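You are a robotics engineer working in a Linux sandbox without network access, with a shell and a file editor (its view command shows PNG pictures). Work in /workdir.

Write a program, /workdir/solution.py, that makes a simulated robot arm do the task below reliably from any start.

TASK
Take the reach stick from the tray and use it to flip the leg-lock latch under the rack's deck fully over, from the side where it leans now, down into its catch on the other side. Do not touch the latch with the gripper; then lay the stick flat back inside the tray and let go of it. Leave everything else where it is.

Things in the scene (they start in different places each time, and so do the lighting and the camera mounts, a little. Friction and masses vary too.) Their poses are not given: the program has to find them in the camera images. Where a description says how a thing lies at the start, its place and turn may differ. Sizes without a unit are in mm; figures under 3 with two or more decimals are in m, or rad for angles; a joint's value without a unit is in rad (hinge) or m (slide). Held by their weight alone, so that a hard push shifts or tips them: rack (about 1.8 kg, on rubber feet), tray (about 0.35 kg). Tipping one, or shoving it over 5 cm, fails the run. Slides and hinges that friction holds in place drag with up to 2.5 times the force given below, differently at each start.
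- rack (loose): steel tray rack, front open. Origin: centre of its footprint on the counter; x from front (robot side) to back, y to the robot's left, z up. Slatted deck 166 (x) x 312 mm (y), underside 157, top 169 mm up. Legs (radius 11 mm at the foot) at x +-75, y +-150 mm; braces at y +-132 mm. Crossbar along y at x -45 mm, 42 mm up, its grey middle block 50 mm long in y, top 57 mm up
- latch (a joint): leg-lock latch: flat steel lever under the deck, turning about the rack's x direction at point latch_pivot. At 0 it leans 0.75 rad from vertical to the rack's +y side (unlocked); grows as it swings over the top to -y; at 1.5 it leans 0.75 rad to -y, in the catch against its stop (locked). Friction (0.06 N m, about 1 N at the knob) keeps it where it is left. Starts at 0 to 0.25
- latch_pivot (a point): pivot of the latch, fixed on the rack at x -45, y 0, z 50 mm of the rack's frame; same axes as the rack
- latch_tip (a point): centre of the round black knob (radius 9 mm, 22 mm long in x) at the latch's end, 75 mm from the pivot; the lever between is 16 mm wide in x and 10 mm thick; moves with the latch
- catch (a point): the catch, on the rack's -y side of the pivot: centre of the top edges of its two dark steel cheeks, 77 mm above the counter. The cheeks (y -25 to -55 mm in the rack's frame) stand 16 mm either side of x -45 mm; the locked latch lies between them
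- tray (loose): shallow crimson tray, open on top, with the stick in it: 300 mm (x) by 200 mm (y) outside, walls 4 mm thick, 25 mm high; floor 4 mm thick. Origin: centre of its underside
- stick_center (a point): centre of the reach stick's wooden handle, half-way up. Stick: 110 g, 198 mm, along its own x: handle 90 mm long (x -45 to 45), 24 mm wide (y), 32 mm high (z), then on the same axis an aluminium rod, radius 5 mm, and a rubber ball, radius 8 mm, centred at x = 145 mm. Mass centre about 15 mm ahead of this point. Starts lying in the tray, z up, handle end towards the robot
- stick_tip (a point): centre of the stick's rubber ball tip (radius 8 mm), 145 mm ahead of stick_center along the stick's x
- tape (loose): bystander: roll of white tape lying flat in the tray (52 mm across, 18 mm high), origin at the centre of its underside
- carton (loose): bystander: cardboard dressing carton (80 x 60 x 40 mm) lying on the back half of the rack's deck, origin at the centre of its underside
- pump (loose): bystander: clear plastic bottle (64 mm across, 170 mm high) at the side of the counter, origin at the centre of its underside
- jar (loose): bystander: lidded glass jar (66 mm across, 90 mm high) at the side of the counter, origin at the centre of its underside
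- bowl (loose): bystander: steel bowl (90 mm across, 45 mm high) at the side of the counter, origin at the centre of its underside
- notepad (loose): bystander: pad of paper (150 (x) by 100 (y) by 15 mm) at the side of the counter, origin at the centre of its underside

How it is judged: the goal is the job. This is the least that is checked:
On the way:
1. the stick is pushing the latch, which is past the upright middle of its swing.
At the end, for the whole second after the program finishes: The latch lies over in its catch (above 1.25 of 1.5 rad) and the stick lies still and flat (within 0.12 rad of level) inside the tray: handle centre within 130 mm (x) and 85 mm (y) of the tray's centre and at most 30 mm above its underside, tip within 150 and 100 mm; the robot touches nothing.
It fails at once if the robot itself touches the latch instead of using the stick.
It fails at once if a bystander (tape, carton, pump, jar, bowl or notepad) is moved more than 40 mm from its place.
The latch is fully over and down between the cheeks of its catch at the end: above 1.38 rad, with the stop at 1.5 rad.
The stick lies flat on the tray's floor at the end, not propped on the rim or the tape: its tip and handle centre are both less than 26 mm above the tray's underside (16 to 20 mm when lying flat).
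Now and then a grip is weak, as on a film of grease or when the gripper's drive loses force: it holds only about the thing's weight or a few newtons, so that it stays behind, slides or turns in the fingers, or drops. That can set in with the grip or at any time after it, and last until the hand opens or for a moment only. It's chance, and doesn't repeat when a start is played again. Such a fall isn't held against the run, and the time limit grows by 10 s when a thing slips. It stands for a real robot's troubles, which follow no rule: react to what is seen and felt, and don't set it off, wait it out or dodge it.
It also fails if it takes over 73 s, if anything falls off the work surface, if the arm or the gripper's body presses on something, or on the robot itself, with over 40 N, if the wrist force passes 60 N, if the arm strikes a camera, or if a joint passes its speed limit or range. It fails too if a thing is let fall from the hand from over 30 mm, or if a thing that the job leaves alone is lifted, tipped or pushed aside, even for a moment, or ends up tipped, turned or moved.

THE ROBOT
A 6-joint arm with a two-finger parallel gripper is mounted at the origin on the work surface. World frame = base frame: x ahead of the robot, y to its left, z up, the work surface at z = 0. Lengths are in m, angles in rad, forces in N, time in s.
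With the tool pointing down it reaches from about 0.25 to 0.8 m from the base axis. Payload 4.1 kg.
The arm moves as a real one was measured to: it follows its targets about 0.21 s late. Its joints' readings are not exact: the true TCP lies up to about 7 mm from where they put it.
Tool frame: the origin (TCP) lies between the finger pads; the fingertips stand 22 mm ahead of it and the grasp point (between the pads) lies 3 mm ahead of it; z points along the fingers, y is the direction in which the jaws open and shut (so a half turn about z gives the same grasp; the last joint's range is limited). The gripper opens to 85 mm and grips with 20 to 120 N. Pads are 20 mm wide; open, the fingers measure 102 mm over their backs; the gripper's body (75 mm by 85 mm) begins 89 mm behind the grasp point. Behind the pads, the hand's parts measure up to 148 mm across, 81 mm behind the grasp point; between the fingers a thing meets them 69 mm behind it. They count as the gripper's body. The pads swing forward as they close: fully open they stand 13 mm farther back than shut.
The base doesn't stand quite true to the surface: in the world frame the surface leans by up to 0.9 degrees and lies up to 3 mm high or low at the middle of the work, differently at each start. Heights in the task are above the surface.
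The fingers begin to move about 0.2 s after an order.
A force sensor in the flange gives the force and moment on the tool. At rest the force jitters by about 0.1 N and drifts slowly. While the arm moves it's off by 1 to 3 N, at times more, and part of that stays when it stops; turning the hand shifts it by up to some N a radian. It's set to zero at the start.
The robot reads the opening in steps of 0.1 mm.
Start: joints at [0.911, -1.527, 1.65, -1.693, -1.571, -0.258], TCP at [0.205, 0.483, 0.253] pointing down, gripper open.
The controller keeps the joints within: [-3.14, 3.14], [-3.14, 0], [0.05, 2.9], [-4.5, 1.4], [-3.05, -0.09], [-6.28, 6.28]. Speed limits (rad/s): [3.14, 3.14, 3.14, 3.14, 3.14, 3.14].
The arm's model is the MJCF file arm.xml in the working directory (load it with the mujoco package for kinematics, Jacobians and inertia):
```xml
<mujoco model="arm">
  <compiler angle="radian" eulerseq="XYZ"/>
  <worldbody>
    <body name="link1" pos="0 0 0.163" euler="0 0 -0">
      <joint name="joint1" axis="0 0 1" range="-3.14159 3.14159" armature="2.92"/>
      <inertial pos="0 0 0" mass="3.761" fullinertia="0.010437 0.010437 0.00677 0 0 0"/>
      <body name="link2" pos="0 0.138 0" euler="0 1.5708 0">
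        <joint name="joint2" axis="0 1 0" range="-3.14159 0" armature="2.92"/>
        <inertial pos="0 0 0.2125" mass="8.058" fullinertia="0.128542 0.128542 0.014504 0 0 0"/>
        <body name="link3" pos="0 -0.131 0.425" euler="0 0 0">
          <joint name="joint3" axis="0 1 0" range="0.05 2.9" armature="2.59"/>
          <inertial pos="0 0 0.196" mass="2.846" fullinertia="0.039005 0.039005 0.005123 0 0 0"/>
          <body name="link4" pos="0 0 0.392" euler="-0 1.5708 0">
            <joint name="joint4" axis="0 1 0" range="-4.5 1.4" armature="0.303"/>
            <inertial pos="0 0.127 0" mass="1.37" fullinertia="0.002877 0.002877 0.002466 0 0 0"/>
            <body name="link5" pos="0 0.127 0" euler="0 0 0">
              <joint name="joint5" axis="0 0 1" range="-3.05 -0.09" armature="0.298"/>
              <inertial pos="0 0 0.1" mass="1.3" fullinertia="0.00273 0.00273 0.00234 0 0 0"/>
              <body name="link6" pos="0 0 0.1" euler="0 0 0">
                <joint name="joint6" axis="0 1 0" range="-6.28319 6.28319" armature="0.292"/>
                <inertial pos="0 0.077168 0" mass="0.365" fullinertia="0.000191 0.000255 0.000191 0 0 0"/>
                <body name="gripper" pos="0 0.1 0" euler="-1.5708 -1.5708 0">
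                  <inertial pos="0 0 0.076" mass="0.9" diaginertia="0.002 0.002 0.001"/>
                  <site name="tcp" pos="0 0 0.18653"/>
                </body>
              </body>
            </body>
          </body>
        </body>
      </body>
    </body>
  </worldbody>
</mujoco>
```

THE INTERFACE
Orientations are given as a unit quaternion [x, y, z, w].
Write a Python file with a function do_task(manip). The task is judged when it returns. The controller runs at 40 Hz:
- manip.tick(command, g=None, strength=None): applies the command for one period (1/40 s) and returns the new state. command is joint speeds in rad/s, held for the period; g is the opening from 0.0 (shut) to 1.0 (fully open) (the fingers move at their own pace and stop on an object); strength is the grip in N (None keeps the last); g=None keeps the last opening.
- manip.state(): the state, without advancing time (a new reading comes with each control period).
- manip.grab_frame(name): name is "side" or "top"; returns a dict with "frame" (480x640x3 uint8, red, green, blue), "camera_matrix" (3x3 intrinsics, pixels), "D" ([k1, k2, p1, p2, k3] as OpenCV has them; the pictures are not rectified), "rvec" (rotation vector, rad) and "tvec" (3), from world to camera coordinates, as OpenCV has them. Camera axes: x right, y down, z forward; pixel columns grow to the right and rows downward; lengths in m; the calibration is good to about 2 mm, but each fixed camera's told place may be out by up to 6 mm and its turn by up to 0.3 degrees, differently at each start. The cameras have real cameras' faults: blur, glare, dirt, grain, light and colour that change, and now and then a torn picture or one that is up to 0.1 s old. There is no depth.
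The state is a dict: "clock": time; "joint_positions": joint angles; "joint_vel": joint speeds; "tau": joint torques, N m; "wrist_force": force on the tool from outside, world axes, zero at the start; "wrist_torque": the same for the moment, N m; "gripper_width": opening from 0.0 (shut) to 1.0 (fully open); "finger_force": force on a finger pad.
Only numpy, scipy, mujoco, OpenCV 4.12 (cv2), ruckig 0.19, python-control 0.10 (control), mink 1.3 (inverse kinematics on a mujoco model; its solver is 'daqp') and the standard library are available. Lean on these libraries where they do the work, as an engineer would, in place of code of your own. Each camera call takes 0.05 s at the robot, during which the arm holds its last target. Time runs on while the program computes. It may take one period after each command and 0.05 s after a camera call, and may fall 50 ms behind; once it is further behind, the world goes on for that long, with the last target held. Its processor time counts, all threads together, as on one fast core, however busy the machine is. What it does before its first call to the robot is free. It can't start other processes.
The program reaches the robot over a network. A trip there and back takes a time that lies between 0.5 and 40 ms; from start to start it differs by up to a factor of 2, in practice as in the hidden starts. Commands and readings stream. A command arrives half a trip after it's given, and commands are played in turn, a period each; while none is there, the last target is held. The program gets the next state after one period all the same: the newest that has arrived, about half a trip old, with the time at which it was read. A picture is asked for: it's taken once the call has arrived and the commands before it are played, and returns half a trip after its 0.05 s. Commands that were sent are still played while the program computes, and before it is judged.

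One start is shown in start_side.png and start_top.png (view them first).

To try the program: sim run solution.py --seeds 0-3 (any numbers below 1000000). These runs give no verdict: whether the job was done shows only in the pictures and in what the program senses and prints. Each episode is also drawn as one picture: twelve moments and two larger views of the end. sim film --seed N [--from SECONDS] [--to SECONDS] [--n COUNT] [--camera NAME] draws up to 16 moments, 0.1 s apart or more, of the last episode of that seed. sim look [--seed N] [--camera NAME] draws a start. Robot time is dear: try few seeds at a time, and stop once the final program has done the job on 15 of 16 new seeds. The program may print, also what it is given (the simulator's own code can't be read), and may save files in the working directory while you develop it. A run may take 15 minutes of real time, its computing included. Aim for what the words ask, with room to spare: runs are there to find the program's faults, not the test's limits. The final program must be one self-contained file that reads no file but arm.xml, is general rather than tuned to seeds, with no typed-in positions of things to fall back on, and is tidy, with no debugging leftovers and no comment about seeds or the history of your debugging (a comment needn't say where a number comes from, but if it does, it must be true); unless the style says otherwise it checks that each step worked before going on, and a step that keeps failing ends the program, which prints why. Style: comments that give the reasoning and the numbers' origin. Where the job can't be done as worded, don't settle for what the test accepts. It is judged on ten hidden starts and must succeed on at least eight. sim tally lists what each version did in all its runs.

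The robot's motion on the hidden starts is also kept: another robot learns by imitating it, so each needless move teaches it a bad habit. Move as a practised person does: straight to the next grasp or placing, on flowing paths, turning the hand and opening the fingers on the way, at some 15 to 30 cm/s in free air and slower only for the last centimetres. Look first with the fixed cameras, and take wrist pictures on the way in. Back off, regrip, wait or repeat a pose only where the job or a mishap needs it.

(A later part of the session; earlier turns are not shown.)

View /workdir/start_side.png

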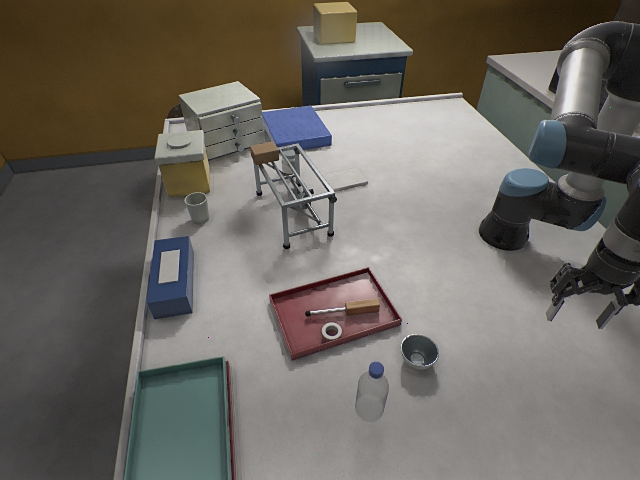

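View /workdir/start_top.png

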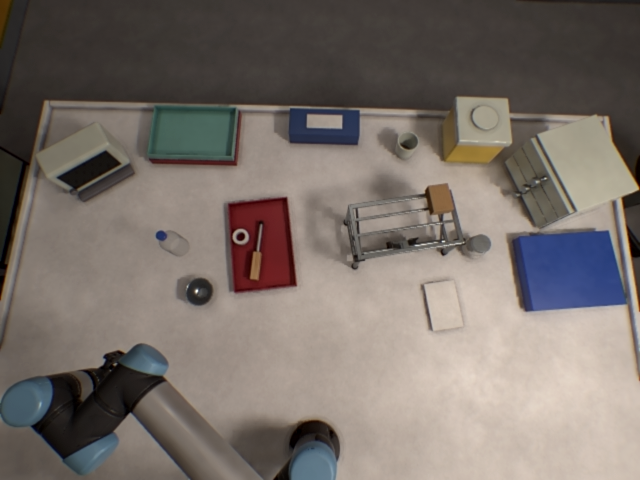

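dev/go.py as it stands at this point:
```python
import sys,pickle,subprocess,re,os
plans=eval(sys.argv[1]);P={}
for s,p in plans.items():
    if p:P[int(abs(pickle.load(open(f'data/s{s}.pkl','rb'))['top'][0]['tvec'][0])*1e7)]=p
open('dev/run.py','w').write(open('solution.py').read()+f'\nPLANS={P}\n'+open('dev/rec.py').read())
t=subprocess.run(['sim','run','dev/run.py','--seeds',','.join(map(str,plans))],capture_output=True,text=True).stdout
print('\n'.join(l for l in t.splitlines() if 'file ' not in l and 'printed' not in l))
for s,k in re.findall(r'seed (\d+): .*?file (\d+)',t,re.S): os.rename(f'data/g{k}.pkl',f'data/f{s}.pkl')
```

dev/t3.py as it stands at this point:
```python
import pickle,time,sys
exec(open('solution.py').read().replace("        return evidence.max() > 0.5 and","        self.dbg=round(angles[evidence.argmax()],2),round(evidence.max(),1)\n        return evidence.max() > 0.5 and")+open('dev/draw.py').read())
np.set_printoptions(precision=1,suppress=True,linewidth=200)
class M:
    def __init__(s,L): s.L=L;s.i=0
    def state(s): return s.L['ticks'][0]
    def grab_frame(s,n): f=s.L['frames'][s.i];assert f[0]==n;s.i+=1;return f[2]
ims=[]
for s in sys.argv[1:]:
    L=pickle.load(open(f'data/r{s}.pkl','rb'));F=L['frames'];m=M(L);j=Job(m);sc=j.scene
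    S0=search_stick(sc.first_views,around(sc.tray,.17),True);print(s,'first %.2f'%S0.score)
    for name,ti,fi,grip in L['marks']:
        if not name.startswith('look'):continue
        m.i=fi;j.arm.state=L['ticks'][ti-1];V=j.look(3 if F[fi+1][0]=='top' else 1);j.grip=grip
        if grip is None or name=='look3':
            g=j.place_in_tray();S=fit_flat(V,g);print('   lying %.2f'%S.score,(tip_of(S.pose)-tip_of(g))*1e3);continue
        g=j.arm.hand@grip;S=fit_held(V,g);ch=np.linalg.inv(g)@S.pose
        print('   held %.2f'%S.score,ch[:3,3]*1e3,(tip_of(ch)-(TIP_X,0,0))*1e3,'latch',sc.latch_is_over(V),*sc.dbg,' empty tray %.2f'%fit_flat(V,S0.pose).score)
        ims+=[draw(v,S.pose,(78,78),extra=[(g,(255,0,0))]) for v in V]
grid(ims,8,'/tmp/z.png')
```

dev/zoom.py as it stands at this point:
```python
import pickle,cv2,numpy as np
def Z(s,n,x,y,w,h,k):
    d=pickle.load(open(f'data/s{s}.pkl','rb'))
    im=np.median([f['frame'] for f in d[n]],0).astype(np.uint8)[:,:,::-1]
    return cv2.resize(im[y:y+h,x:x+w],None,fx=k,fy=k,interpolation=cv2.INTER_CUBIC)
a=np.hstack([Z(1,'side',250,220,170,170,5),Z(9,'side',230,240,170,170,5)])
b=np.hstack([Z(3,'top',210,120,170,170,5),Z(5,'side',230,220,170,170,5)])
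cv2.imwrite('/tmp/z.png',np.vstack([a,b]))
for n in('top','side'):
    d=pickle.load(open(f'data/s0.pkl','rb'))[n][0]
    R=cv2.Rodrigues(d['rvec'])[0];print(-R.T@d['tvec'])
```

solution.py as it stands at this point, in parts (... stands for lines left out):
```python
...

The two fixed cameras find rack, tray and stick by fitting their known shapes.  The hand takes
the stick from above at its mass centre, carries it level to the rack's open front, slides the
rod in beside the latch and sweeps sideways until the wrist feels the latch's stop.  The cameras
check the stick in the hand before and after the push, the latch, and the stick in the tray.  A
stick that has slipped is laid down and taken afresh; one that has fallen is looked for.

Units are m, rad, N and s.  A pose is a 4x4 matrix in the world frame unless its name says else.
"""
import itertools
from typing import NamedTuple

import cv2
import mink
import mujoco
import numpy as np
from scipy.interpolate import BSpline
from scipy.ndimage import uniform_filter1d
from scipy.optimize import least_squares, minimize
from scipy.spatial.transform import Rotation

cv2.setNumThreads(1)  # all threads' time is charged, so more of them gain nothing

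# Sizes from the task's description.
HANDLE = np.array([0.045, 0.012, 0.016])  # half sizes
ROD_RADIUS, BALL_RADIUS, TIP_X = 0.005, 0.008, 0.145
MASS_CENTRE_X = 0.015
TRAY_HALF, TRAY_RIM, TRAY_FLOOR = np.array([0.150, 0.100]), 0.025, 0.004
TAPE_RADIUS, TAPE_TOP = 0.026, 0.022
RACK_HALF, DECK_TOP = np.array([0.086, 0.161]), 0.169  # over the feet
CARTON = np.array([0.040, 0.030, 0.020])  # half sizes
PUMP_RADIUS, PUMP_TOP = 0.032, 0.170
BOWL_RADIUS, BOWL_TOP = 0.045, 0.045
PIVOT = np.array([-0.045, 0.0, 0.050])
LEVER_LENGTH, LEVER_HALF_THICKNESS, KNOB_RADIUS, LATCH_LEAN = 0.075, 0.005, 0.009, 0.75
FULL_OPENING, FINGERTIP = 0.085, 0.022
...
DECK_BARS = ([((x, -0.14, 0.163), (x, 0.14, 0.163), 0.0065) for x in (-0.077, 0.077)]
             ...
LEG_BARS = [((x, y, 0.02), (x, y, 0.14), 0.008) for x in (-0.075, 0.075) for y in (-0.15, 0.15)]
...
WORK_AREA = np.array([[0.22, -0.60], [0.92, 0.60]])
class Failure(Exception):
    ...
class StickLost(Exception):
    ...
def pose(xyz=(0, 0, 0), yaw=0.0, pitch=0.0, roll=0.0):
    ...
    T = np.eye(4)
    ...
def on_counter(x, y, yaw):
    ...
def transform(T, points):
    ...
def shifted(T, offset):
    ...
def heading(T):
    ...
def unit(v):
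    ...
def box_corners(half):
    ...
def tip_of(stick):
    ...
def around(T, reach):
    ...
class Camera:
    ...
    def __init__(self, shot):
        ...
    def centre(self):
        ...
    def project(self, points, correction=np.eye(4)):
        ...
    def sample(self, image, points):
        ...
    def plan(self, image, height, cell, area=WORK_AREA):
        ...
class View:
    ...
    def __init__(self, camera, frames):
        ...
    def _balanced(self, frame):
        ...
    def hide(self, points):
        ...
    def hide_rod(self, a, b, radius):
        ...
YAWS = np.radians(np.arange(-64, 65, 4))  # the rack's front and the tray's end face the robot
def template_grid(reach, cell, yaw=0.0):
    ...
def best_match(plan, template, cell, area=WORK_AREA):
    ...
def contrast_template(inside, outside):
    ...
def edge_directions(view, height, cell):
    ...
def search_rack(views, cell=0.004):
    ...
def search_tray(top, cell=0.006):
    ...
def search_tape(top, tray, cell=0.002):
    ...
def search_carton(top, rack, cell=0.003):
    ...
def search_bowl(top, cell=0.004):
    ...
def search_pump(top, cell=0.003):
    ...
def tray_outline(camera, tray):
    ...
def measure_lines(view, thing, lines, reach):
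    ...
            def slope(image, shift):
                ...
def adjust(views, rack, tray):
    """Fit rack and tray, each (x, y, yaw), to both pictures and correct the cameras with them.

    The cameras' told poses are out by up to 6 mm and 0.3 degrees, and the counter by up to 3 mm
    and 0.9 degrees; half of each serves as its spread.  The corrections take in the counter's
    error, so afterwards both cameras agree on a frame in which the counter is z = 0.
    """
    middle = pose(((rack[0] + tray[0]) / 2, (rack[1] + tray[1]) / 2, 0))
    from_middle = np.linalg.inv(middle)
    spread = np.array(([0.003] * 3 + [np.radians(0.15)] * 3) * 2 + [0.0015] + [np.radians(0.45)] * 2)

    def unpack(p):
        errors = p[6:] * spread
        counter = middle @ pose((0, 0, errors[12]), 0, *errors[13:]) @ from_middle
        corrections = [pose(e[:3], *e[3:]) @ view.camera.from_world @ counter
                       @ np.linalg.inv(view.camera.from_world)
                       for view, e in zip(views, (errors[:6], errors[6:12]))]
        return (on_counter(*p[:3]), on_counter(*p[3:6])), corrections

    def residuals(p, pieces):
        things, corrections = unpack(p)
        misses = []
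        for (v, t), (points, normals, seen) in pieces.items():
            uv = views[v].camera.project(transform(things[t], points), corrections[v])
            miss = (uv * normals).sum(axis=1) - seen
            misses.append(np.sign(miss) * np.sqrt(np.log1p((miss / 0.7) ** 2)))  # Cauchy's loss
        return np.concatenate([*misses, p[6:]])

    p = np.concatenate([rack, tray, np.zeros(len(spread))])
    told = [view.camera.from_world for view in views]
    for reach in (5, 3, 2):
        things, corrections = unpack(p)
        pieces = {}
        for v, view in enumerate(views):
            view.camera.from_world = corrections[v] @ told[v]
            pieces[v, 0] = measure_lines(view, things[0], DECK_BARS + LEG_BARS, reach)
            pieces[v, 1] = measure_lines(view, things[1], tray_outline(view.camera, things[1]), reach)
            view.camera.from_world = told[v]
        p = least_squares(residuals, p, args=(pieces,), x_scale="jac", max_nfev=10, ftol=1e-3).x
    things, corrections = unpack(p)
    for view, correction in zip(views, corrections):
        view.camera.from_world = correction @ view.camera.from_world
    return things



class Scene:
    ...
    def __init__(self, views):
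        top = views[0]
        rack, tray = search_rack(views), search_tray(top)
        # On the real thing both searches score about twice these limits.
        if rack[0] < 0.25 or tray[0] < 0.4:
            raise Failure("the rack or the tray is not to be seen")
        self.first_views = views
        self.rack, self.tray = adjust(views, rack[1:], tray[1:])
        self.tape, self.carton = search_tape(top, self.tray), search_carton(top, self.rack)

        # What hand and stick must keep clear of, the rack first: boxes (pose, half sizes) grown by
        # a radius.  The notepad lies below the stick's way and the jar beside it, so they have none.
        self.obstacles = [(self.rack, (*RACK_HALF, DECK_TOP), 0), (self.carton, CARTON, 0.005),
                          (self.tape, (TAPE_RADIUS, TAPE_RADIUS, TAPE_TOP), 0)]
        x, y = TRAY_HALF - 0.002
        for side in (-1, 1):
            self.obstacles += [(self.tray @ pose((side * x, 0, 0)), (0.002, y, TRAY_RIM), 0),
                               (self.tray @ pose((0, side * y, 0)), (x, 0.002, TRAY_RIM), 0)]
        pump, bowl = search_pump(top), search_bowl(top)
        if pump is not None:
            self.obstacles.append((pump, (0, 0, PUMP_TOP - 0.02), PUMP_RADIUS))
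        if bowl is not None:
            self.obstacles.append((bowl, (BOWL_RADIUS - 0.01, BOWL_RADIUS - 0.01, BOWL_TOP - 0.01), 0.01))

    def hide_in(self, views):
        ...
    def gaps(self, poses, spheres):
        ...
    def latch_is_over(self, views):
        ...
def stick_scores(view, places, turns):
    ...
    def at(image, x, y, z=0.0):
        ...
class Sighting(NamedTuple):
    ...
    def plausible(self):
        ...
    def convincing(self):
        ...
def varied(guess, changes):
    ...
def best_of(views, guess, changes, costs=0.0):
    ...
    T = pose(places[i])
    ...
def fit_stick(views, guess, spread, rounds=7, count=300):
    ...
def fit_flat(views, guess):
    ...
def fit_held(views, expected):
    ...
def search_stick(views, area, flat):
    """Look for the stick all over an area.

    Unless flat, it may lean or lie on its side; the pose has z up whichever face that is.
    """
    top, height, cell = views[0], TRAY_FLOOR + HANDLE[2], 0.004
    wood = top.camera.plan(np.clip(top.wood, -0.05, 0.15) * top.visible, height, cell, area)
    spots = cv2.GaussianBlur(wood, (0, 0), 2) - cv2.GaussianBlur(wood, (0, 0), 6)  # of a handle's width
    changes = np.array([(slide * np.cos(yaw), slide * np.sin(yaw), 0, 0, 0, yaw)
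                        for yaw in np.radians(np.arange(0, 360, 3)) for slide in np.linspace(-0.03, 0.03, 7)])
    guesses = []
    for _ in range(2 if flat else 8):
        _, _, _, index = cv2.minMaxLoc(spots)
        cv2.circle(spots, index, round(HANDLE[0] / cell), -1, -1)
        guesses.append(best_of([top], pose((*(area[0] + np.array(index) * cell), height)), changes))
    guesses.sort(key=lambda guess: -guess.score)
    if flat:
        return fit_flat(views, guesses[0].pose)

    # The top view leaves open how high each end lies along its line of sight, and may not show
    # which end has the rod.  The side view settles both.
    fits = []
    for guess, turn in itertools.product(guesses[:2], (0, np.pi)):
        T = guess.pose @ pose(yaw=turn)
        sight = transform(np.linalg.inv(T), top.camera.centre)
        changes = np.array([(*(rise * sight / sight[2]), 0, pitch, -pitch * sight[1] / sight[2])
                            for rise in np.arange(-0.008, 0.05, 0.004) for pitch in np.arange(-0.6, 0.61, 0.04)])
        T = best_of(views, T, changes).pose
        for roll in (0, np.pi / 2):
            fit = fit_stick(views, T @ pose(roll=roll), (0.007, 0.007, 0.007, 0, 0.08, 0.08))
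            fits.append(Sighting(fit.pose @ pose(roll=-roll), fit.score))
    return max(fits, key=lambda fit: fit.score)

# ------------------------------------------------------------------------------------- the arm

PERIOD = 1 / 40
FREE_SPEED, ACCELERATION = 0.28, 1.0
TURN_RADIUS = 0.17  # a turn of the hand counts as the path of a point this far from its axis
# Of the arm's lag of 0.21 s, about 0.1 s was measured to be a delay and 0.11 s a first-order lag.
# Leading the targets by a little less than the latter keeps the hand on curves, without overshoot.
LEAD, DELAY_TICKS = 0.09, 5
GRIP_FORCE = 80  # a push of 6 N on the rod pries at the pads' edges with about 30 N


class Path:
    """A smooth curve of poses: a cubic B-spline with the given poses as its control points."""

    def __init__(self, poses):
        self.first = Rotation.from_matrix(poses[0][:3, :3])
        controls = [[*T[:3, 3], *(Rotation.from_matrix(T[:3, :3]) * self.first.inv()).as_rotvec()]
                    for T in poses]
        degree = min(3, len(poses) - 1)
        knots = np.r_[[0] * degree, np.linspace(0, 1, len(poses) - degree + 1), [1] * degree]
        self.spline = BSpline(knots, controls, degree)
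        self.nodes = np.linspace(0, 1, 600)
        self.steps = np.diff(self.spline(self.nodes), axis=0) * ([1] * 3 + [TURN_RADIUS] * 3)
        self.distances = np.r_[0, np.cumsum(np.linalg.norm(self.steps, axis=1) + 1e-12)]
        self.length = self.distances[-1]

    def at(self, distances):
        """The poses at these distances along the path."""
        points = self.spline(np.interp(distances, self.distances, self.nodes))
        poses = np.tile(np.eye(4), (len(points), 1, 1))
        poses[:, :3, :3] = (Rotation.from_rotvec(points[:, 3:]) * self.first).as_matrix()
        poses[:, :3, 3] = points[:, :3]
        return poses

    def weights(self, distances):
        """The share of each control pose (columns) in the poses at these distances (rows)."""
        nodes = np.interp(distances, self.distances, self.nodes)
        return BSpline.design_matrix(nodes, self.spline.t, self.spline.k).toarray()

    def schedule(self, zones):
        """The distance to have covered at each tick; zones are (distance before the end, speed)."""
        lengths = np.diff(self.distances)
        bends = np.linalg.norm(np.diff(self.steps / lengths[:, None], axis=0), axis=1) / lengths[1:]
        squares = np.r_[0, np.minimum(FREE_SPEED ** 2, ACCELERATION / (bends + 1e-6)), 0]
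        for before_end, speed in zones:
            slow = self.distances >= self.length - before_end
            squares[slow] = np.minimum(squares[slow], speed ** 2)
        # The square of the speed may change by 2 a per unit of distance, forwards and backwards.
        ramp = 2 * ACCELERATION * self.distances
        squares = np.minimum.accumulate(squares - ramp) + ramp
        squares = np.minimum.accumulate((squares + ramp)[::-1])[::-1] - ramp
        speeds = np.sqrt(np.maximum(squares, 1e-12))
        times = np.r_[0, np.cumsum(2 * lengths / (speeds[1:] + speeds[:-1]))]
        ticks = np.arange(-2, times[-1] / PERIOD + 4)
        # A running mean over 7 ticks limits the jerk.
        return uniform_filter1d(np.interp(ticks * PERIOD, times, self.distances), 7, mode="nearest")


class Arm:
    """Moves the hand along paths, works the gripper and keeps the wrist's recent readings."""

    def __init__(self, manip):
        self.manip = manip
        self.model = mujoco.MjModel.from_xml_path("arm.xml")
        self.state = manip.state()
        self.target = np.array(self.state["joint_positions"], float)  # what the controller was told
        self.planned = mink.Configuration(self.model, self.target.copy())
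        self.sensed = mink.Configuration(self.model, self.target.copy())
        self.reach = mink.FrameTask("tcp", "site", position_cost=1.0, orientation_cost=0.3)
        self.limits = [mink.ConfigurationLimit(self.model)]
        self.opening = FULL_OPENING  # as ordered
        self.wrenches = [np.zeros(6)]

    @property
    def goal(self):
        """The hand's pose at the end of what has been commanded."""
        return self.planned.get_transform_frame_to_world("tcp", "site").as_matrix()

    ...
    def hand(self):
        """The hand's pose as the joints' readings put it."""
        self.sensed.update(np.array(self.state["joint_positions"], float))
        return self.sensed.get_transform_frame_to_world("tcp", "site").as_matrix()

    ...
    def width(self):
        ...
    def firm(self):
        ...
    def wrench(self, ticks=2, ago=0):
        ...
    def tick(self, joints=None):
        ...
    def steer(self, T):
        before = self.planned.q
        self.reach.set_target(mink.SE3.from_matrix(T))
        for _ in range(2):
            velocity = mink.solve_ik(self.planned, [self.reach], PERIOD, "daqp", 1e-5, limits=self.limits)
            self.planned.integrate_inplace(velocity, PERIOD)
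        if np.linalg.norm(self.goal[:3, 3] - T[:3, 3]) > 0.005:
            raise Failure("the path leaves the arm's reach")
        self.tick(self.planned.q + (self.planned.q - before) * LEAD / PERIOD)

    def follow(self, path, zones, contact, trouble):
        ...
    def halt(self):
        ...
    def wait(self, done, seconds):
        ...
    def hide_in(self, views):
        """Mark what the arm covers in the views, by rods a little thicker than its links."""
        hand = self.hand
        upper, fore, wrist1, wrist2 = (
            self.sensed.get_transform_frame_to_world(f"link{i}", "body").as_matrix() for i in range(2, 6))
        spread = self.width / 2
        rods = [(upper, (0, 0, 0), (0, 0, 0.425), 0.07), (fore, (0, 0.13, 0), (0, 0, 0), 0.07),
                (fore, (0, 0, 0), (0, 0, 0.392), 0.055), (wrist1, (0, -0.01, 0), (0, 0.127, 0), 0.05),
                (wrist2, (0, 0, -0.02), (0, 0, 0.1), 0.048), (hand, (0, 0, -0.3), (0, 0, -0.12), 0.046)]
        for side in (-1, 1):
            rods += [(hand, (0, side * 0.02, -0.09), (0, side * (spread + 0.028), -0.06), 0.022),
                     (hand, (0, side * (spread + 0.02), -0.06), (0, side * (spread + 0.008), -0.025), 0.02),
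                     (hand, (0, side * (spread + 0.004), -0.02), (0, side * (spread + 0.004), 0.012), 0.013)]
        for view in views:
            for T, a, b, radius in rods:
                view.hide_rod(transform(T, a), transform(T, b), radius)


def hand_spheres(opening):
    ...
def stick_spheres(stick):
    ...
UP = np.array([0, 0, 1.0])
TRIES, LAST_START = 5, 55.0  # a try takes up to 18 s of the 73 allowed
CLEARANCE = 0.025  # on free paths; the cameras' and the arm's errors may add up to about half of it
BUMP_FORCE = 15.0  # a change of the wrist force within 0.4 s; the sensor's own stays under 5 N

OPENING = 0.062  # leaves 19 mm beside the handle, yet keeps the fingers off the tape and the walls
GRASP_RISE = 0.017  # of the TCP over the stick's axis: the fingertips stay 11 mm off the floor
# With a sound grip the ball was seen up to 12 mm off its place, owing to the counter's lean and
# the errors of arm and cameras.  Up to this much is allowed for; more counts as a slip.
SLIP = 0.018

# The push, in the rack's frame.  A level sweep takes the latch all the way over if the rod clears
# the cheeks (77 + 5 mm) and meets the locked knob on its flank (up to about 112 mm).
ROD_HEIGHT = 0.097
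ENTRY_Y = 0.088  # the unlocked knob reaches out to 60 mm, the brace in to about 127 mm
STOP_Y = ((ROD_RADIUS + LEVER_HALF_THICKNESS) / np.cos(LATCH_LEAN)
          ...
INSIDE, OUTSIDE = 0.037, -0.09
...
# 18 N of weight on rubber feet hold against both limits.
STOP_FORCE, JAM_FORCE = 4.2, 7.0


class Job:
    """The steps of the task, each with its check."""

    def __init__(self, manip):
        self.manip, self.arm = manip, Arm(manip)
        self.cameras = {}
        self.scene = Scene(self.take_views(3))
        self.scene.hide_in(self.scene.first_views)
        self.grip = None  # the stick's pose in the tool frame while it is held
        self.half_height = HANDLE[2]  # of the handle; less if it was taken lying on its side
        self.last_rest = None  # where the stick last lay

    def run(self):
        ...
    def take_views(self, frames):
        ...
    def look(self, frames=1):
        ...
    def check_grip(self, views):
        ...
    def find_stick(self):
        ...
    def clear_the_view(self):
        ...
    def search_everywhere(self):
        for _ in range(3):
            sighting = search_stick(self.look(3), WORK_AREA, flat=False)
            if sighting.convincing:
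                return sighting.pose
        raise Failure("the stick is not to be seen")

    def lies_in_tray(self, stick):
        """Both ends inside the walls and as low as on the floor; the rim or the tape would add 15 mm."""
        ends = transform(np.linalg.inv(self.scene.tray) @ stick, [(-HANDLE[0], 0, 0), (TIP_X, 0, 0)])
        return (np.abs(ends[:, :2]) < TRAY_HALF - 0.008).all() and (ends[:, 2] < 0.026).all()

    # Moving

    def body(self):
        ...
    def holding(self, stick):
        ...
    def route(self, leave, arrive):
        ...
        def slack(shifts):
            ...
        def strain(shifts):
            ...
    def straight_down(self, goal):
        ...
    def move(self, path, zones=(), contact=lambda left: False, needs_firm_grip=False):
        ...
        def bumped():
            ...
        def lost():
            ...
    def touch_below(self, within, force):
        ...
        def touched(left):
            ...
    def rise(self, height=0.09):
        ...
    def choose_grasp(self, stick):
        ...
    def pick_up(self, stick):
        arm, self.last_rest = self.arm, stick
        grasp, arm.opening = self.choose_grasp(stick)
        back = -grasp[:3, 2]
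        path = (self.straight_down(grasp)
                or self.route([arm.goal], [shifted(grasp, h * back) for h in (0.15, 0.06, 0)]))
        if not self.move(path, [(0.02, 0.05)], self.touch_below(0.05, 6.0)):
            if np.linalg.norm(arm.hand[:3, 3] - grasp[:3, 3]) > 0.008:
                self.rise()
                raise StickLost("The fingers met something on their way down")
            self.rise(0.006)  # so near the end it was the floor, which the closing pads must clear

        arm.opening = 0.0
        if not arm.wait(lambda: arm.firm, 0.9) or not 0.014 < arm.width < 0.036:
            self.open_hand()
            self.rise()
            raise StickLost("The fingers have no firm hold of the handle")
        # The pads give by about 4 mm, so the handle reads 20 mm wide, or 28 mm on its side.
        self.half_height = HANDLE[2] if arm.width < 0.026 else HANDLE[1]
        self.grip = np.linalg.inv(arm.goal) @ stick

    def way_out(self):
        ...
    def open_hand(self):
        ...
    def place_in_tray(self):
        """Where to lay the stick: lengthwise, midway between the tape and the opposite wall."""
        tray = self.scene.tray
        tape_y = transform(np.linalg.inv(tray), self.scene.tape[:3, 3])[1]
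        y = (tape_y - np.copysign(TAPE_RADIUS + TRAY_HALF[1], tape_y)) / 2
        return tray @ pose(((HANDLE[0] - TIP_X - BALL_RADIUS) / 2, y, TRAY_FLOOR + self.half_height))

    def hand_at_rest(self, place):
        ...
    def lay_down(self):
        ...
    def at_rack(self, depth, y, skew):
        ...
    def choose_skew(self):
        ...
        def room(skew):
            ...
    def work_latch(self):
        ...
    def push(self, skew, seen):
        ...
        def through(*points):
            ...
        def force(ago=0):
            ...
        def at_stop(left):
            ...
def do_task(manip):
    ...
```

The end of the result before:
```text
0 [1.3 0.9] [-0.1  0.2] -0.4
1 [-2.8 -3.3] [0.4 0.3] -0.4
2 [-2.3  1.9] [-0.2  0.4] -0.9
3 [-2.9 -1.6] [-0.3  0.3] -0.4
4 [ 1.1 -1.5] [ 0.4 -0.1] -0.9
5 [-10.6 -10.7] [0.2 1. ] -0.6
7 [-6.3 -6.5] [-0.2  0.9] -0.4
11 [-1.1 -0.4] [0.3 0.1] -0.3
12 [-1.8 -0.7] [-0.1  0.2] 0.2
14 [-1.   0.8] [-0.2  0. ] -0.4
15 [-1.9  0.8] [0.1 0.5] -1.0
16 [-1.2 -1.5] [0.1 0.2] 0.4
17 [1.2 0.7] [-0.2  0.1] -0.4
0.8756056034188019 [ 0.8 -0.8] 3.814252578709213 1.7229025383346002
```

```bash
cd /workdir; python - <<'E'
s=open('solution.py').read()
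def rep(a,b):
    global s
    assert s.count(a)==1,(s.count(a),a); s=s.replace(a,b)
rep('''Units are m, rad, N and s.  A pose is a 4x4 matrix in the world frame unless its name says else.''',
'''Units are m, rad, N and s.  A pose is a 4x4 matrix.  Unless said otherwise it is in the counter's
frame, which is the world frame tilted slightly so that the counter is z = 0.''')
rep('''    error, so afterwards both cameras agree on a frame in which the counter is z = 0.
''','''    error, so afterwards both cameras agree on the counter's frame.  Returns the poses of rack and
    tray in it, and its own pose in the world.
''')
rep("on_counter(*p[3:6])), corrections","on_counter(*p[3:6]), counter), corrections")
rep("self.rack, self.tray = adjust(","self.rack, self.tray, self.counter = adjust(")
rep('''    def __init__(self, manip):
        self.manip = manip
        self.model''','''    def __init__(self, manip):
        self.manip = manip
        self.base = np.eye(4)  # the robot's pose on the counter, once the cameras have told it
        self.model''')
rep('''        return self.planned.get_transform_frame_to_world("tcp", "site").as_matrix()''','''        return self.frame(self.planned, "tcp", "site")''')
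rep('''        return self.sensed.get_transform_frame_to_world("tcp", "site").as_matrix()''','''        return self.frame(self.sensed, "tcp", "site")''')
rep('''        upper, fore, wrist1, wrist2 = (
            self.sensed.get_transform_frame_to_world(f"link{i}", "body").as_matrix() for i in range(2, 6))
''','''        upper, fore, wrist1, wrist2 = (self.frame(self.sensed, f"link{i}", "body") for i in range(2, 6))
''')
rep('''    @property
    def goal(self):''','''    def frame(self, configuration, name, kind):
        return self.base @ configuration.get_transform_frame_to_world(name, kind).as_matrix()

    @property
    def goal(self):''')
rep("mink.SE3.from_matrix(T)","mink.SE3.from_matrix(np.linalg.inv(self.base) @ T)")
rep('''        self.scene.hide_in(self.scene.first_views)
''','''        self.scene.hide_in(self.scene.first_views)
        self.arm.base = np.linalg.inv(self.scene.counter)
''')
rep("        self.half_height = HANDLE[2]  # of the handle; less if it was taken lying on its side\n","")
rep('''        # The pads give by about 4 mm, so the handle reads 20 mm wide, or 28 mm on its side.
        self.half_height = HANDLE[2] if arm.width < 0.026 else HANDLE[1]
''','')
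rep('''        arm.opening = 0.0
''','''        # The pads give by about 4 mm, so the handle reads 20 mm wide, or 28 mm on its side.
        arm.opening = 0.0
''')
rep("TRAY_FLOOR + self.half_height","TRAY_FLOOR + HANDLE[2]")
rep('''            if sighting.convincing:
                return sighting.pose
        raise Failure("the stick is not to be seen")
''','''            if sighting.convincing:
                return self.supported(sighting.pose)
        raise Failure("the stick is not to be seen")

    def supported(self, stick):
        """The pose with neither end lower than lying flat: seen heights can be 10 mm out."""
        ends = transform(stick, STICK_ENDS)
        in_tray = (np.abs(transform(np.linalg.inv(self.scene.tray), ends)[:, :2]) < TRAY_HALF).all(axis=1)
        ends[:, 2] = np.maximum(ends[:, 2], HANDLE[2] + TRAY_FLOOR * in_tray)
        axis = unit(ends[1] - ends[0])
        return pose(ends[0] + HANDLE[0] * axis, heading(stick), -np.arcsin(axis[2]))
''')
a=s.index('        """Both ends inside the walls');b=s.index('    # Moving')
s=s[:a]+'''        """Low, well inside the walls and off the tape: nothing is left to prop it up."""
        ends = transform(np.linalg.inv(self.scene.tray) @ stick, STICK_ENDS)
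        line = transform(stick, np.linspace(*STICK_ENDS, 20))
        off_tape = np.linalg.norm(line[:, :2] - self.scene.tape[:2, 3], axis=1).min() > TAPE_RADIUS + ROD_RADIUS
        return off_tape and (np.abs(ends[:, :2]) < TRAY_HALF - 0.012).all() and (ends[:, 2] < 0.032).all()

'''+s[b:]
rep("MASS_CENTRE_X = 0.015\n","MASS_CENTRE_X = 0.015\nSTICK_ENDS = np.array([(-HANDLE[0], 0, 0), (TIP_X, 0, 0)])\n")
rep('''        if not self.move(path, [(0.02, 0.05)], self.touch_below(0.05, 6.0)):
''','''        # A stick that has fallen is less surely placed, so a finger may land on something.
        zones = [(0.02, 0.05)] if self.lies_in_tray(stick) and arm.opening == OPENING else [(0.035, 0.025)]
        if not self.move(path, zones, self.touch_below(0.05, 6.0)):
''')
rep('''# With a sound grip the ball was seen up to 12 mm off its place, owing to the counter's lean and
# the errors of arm and cameras.  Up to this much is allowed for; more counts as a slip.
SLIP = 0.018''','''# With a sound grip the errors of arm and cameras put the ball up to about 8 mm off its place.
# The push allows for up to this much; more counts as a slip.
SLIP = 0.016''')
open('solution.py','w').write(s)
E
python dev/go.py "{5:('push',2.35,.3),7:('lay_down',1.0,.3),2:('push',1.5,.3),1:('lay_down',0.75,.3)}"
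```

```text
seed 5: ran (29.27 s, 1.1 s of it while the program computed)
  peaks (forces smoothed over 0.04 s; joint_speed as a share of its limit): {'wrist_N': 10.81, 'joint_speed': 0.35}
    plan ('push', 2.35, 0.3)
       fit_flat 0.59 [-0.  1.  0.] [-0. -0.  0.]
       search 0.59 [ 0.602 -0.179  0.02 ] [-0.69  0.    0.  ]
       fit_held 0.50 [-0. -2.  7.] [-0. -7.  0.]
    The fingers are empty; looking for the stick.
       search 0.30 [0.477 0.207 0.019] [ 0.02 -0.26  0.  ]
       fit_held 0.45 [ 3. -5. -5.] [ 3. -3.  2.]
       push True t=23.2
       fit_held 0.43 [ 3. -5. -5.] [ 3. -4.  4.]
       work_latch True t=23.2
       laid t=27.8
       fit_flat 0.38 [ 0. -1.  0.] [-0.  6.  0.]
    Done: the latch is in its catch and the stick lies in the tray.
seed 7: ran (23.05 s, 0.85 s of it while the program computed)
  peaks (forces smoothed over 0.04 s; joint_speed as a share of its limit): {'wrist_N': 11.14, 'joint_speed': 0.43}
    plan ('lay_down', 1.0, 0.3)
       fit_flat 0.52 [ 2. -0.  0.] [2. 1. 0.]
       search 0.52 [ 0.606 -0.192  0.02 ] [0.54 0.   0.  ]
       fit_held 0.34 [ 0. -2.  1.] [ 0. -2. -1.]
    Laying the stick down to take it afresh.
       work_latch False t=5.8
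       laid t=7.7
       fit_flat 0.34 [ 1. -2.  0.] [ 1. -1.  0.]
       fit_held 0.39 [ 4. -4.  1.] [ 3. -5. -6.]
       push True t=16.5
       fit_held 0.44 [ 3. -6. -1.] [ 3. -7. -6.]
       work_latch True t=16.5
       laid t=21.6
       fit_flat 0.35 [ 0. -2.  0.] [ 0. -3.  0.]
    Done: the latch is in its catch and the stick lies in the tray.
seed 2: ran (25.59 s, 0.91 s of it while the program computed)
  peaks (forces smoothed over 0.04 s; joint_speed as a share of its limit): {'wrist_N': 9.04, 'joint_speed': 0.39}
    plan ('push', 1.5, 0.3)
       fit_flat 0.81 [-3. -2.  0.] [-3. -1.  0.]
       search 0.81 [0.589 0.115 0.02 ] [-0.41  0.    0.  ]
       fit_held 0.48 [-2.  1. -2.] [-2.  2. -4.]
    The fingers are empty; looking for the stick.
       search 0.69 [ 0.466 -0.186  0.023] [-0.41 -0.31  0.  ]
       fit_held 0.51 [  4.  -2. -10.] [ 3.  1. -3.]
       push True t=20.4
       fit_held 0.42 [ 2. -1. -9.] [ 2.  0. -2.]
       work_latch True t=20.4
       laid t=24.1
       fit_flat 0.52 [2. 4. 0.] [2. 1. 0.]
    Done: the latch is in its catch and the stick lies in the tray.
seed 1: ran (14.37 s, 0.59 s of it while the program computed)
  peaks (forces smoothed over 0.04 s; joint_speed as a share of its limit): {'wrist_N': 8.51, 'joint_speed': 0.22}
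    plan ('lay_down', 0.75, 0.3)
       fit_flat 0.46 [-1.  0.  0.] [-1. -3.  0.]
       search 0.46 [ 0.542 -0.058  0.02 ] [-0.39  0.    0.  ]
       fit_held 0.19 [ 3.  2. -1.] [ 3.  3. -1.]
       push True t=10.6
       fit_held 0.13 [ 7.  2. -2.] [  6.   4. -11.]
       work_latch True t=10.6
    The fingers are empty; looking for the stick.
       fit_flat -0.10 [-1.  2.  0.] [-1. -4.  0.]
    Done: the latch is in its catch and the stick lies in the tray.
seed 1 drawn, picture: /workdir/pics/film_41_1.png
seed 2 drawn, picture: /workdir/pics/film_41_2.png
seed 5 drawn, picture: /workdir/pics/film_41_5.png
seed 7 drawn, picture: /workdir/pics/film_41_7.png
4 run
```

View /workdir/pics/film_41_1.png

```bash
cd /workdir; python dev/plot.py f7 f1; cat > /tmp/c.py <<'E'
import pickle,sys
exec(open('solution.py').read()+open('dev/draw.py').read())
class M:
    def __init__(s,L): s.L=L;s.i=0
    def state(s): return s.L['ticks'][0]
    def grab_frame(s,n): f=s.L['frames'][s.i];s.i+=1;return f[2]
ims=[]
L=pickle.load(open('data/f1.pkl','rb'));m=M(L);j=Job(m);S0=search_stick(j.scene.first_views,around(j.scene.tray,.17),True)
for name,ti,fi,grip in L['marks']:
    if name!='look':continue
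    m.i=fi;j.arm.state=L['ticks'][ti-1];V=j.look();g=S0.pose if grip is None else j.arm.hand@grip
    S=(fit_flat if grip is None else fit_held)(V,g);ims+=[draw(v,S.pose,(105,105),extra=[(g,(255,0,0))]) for v in V]
grid(ims,6,'/tmp/z.png')
E
python /tmp/c.py
```

View /tmp/z.png

View /tmp/p.png

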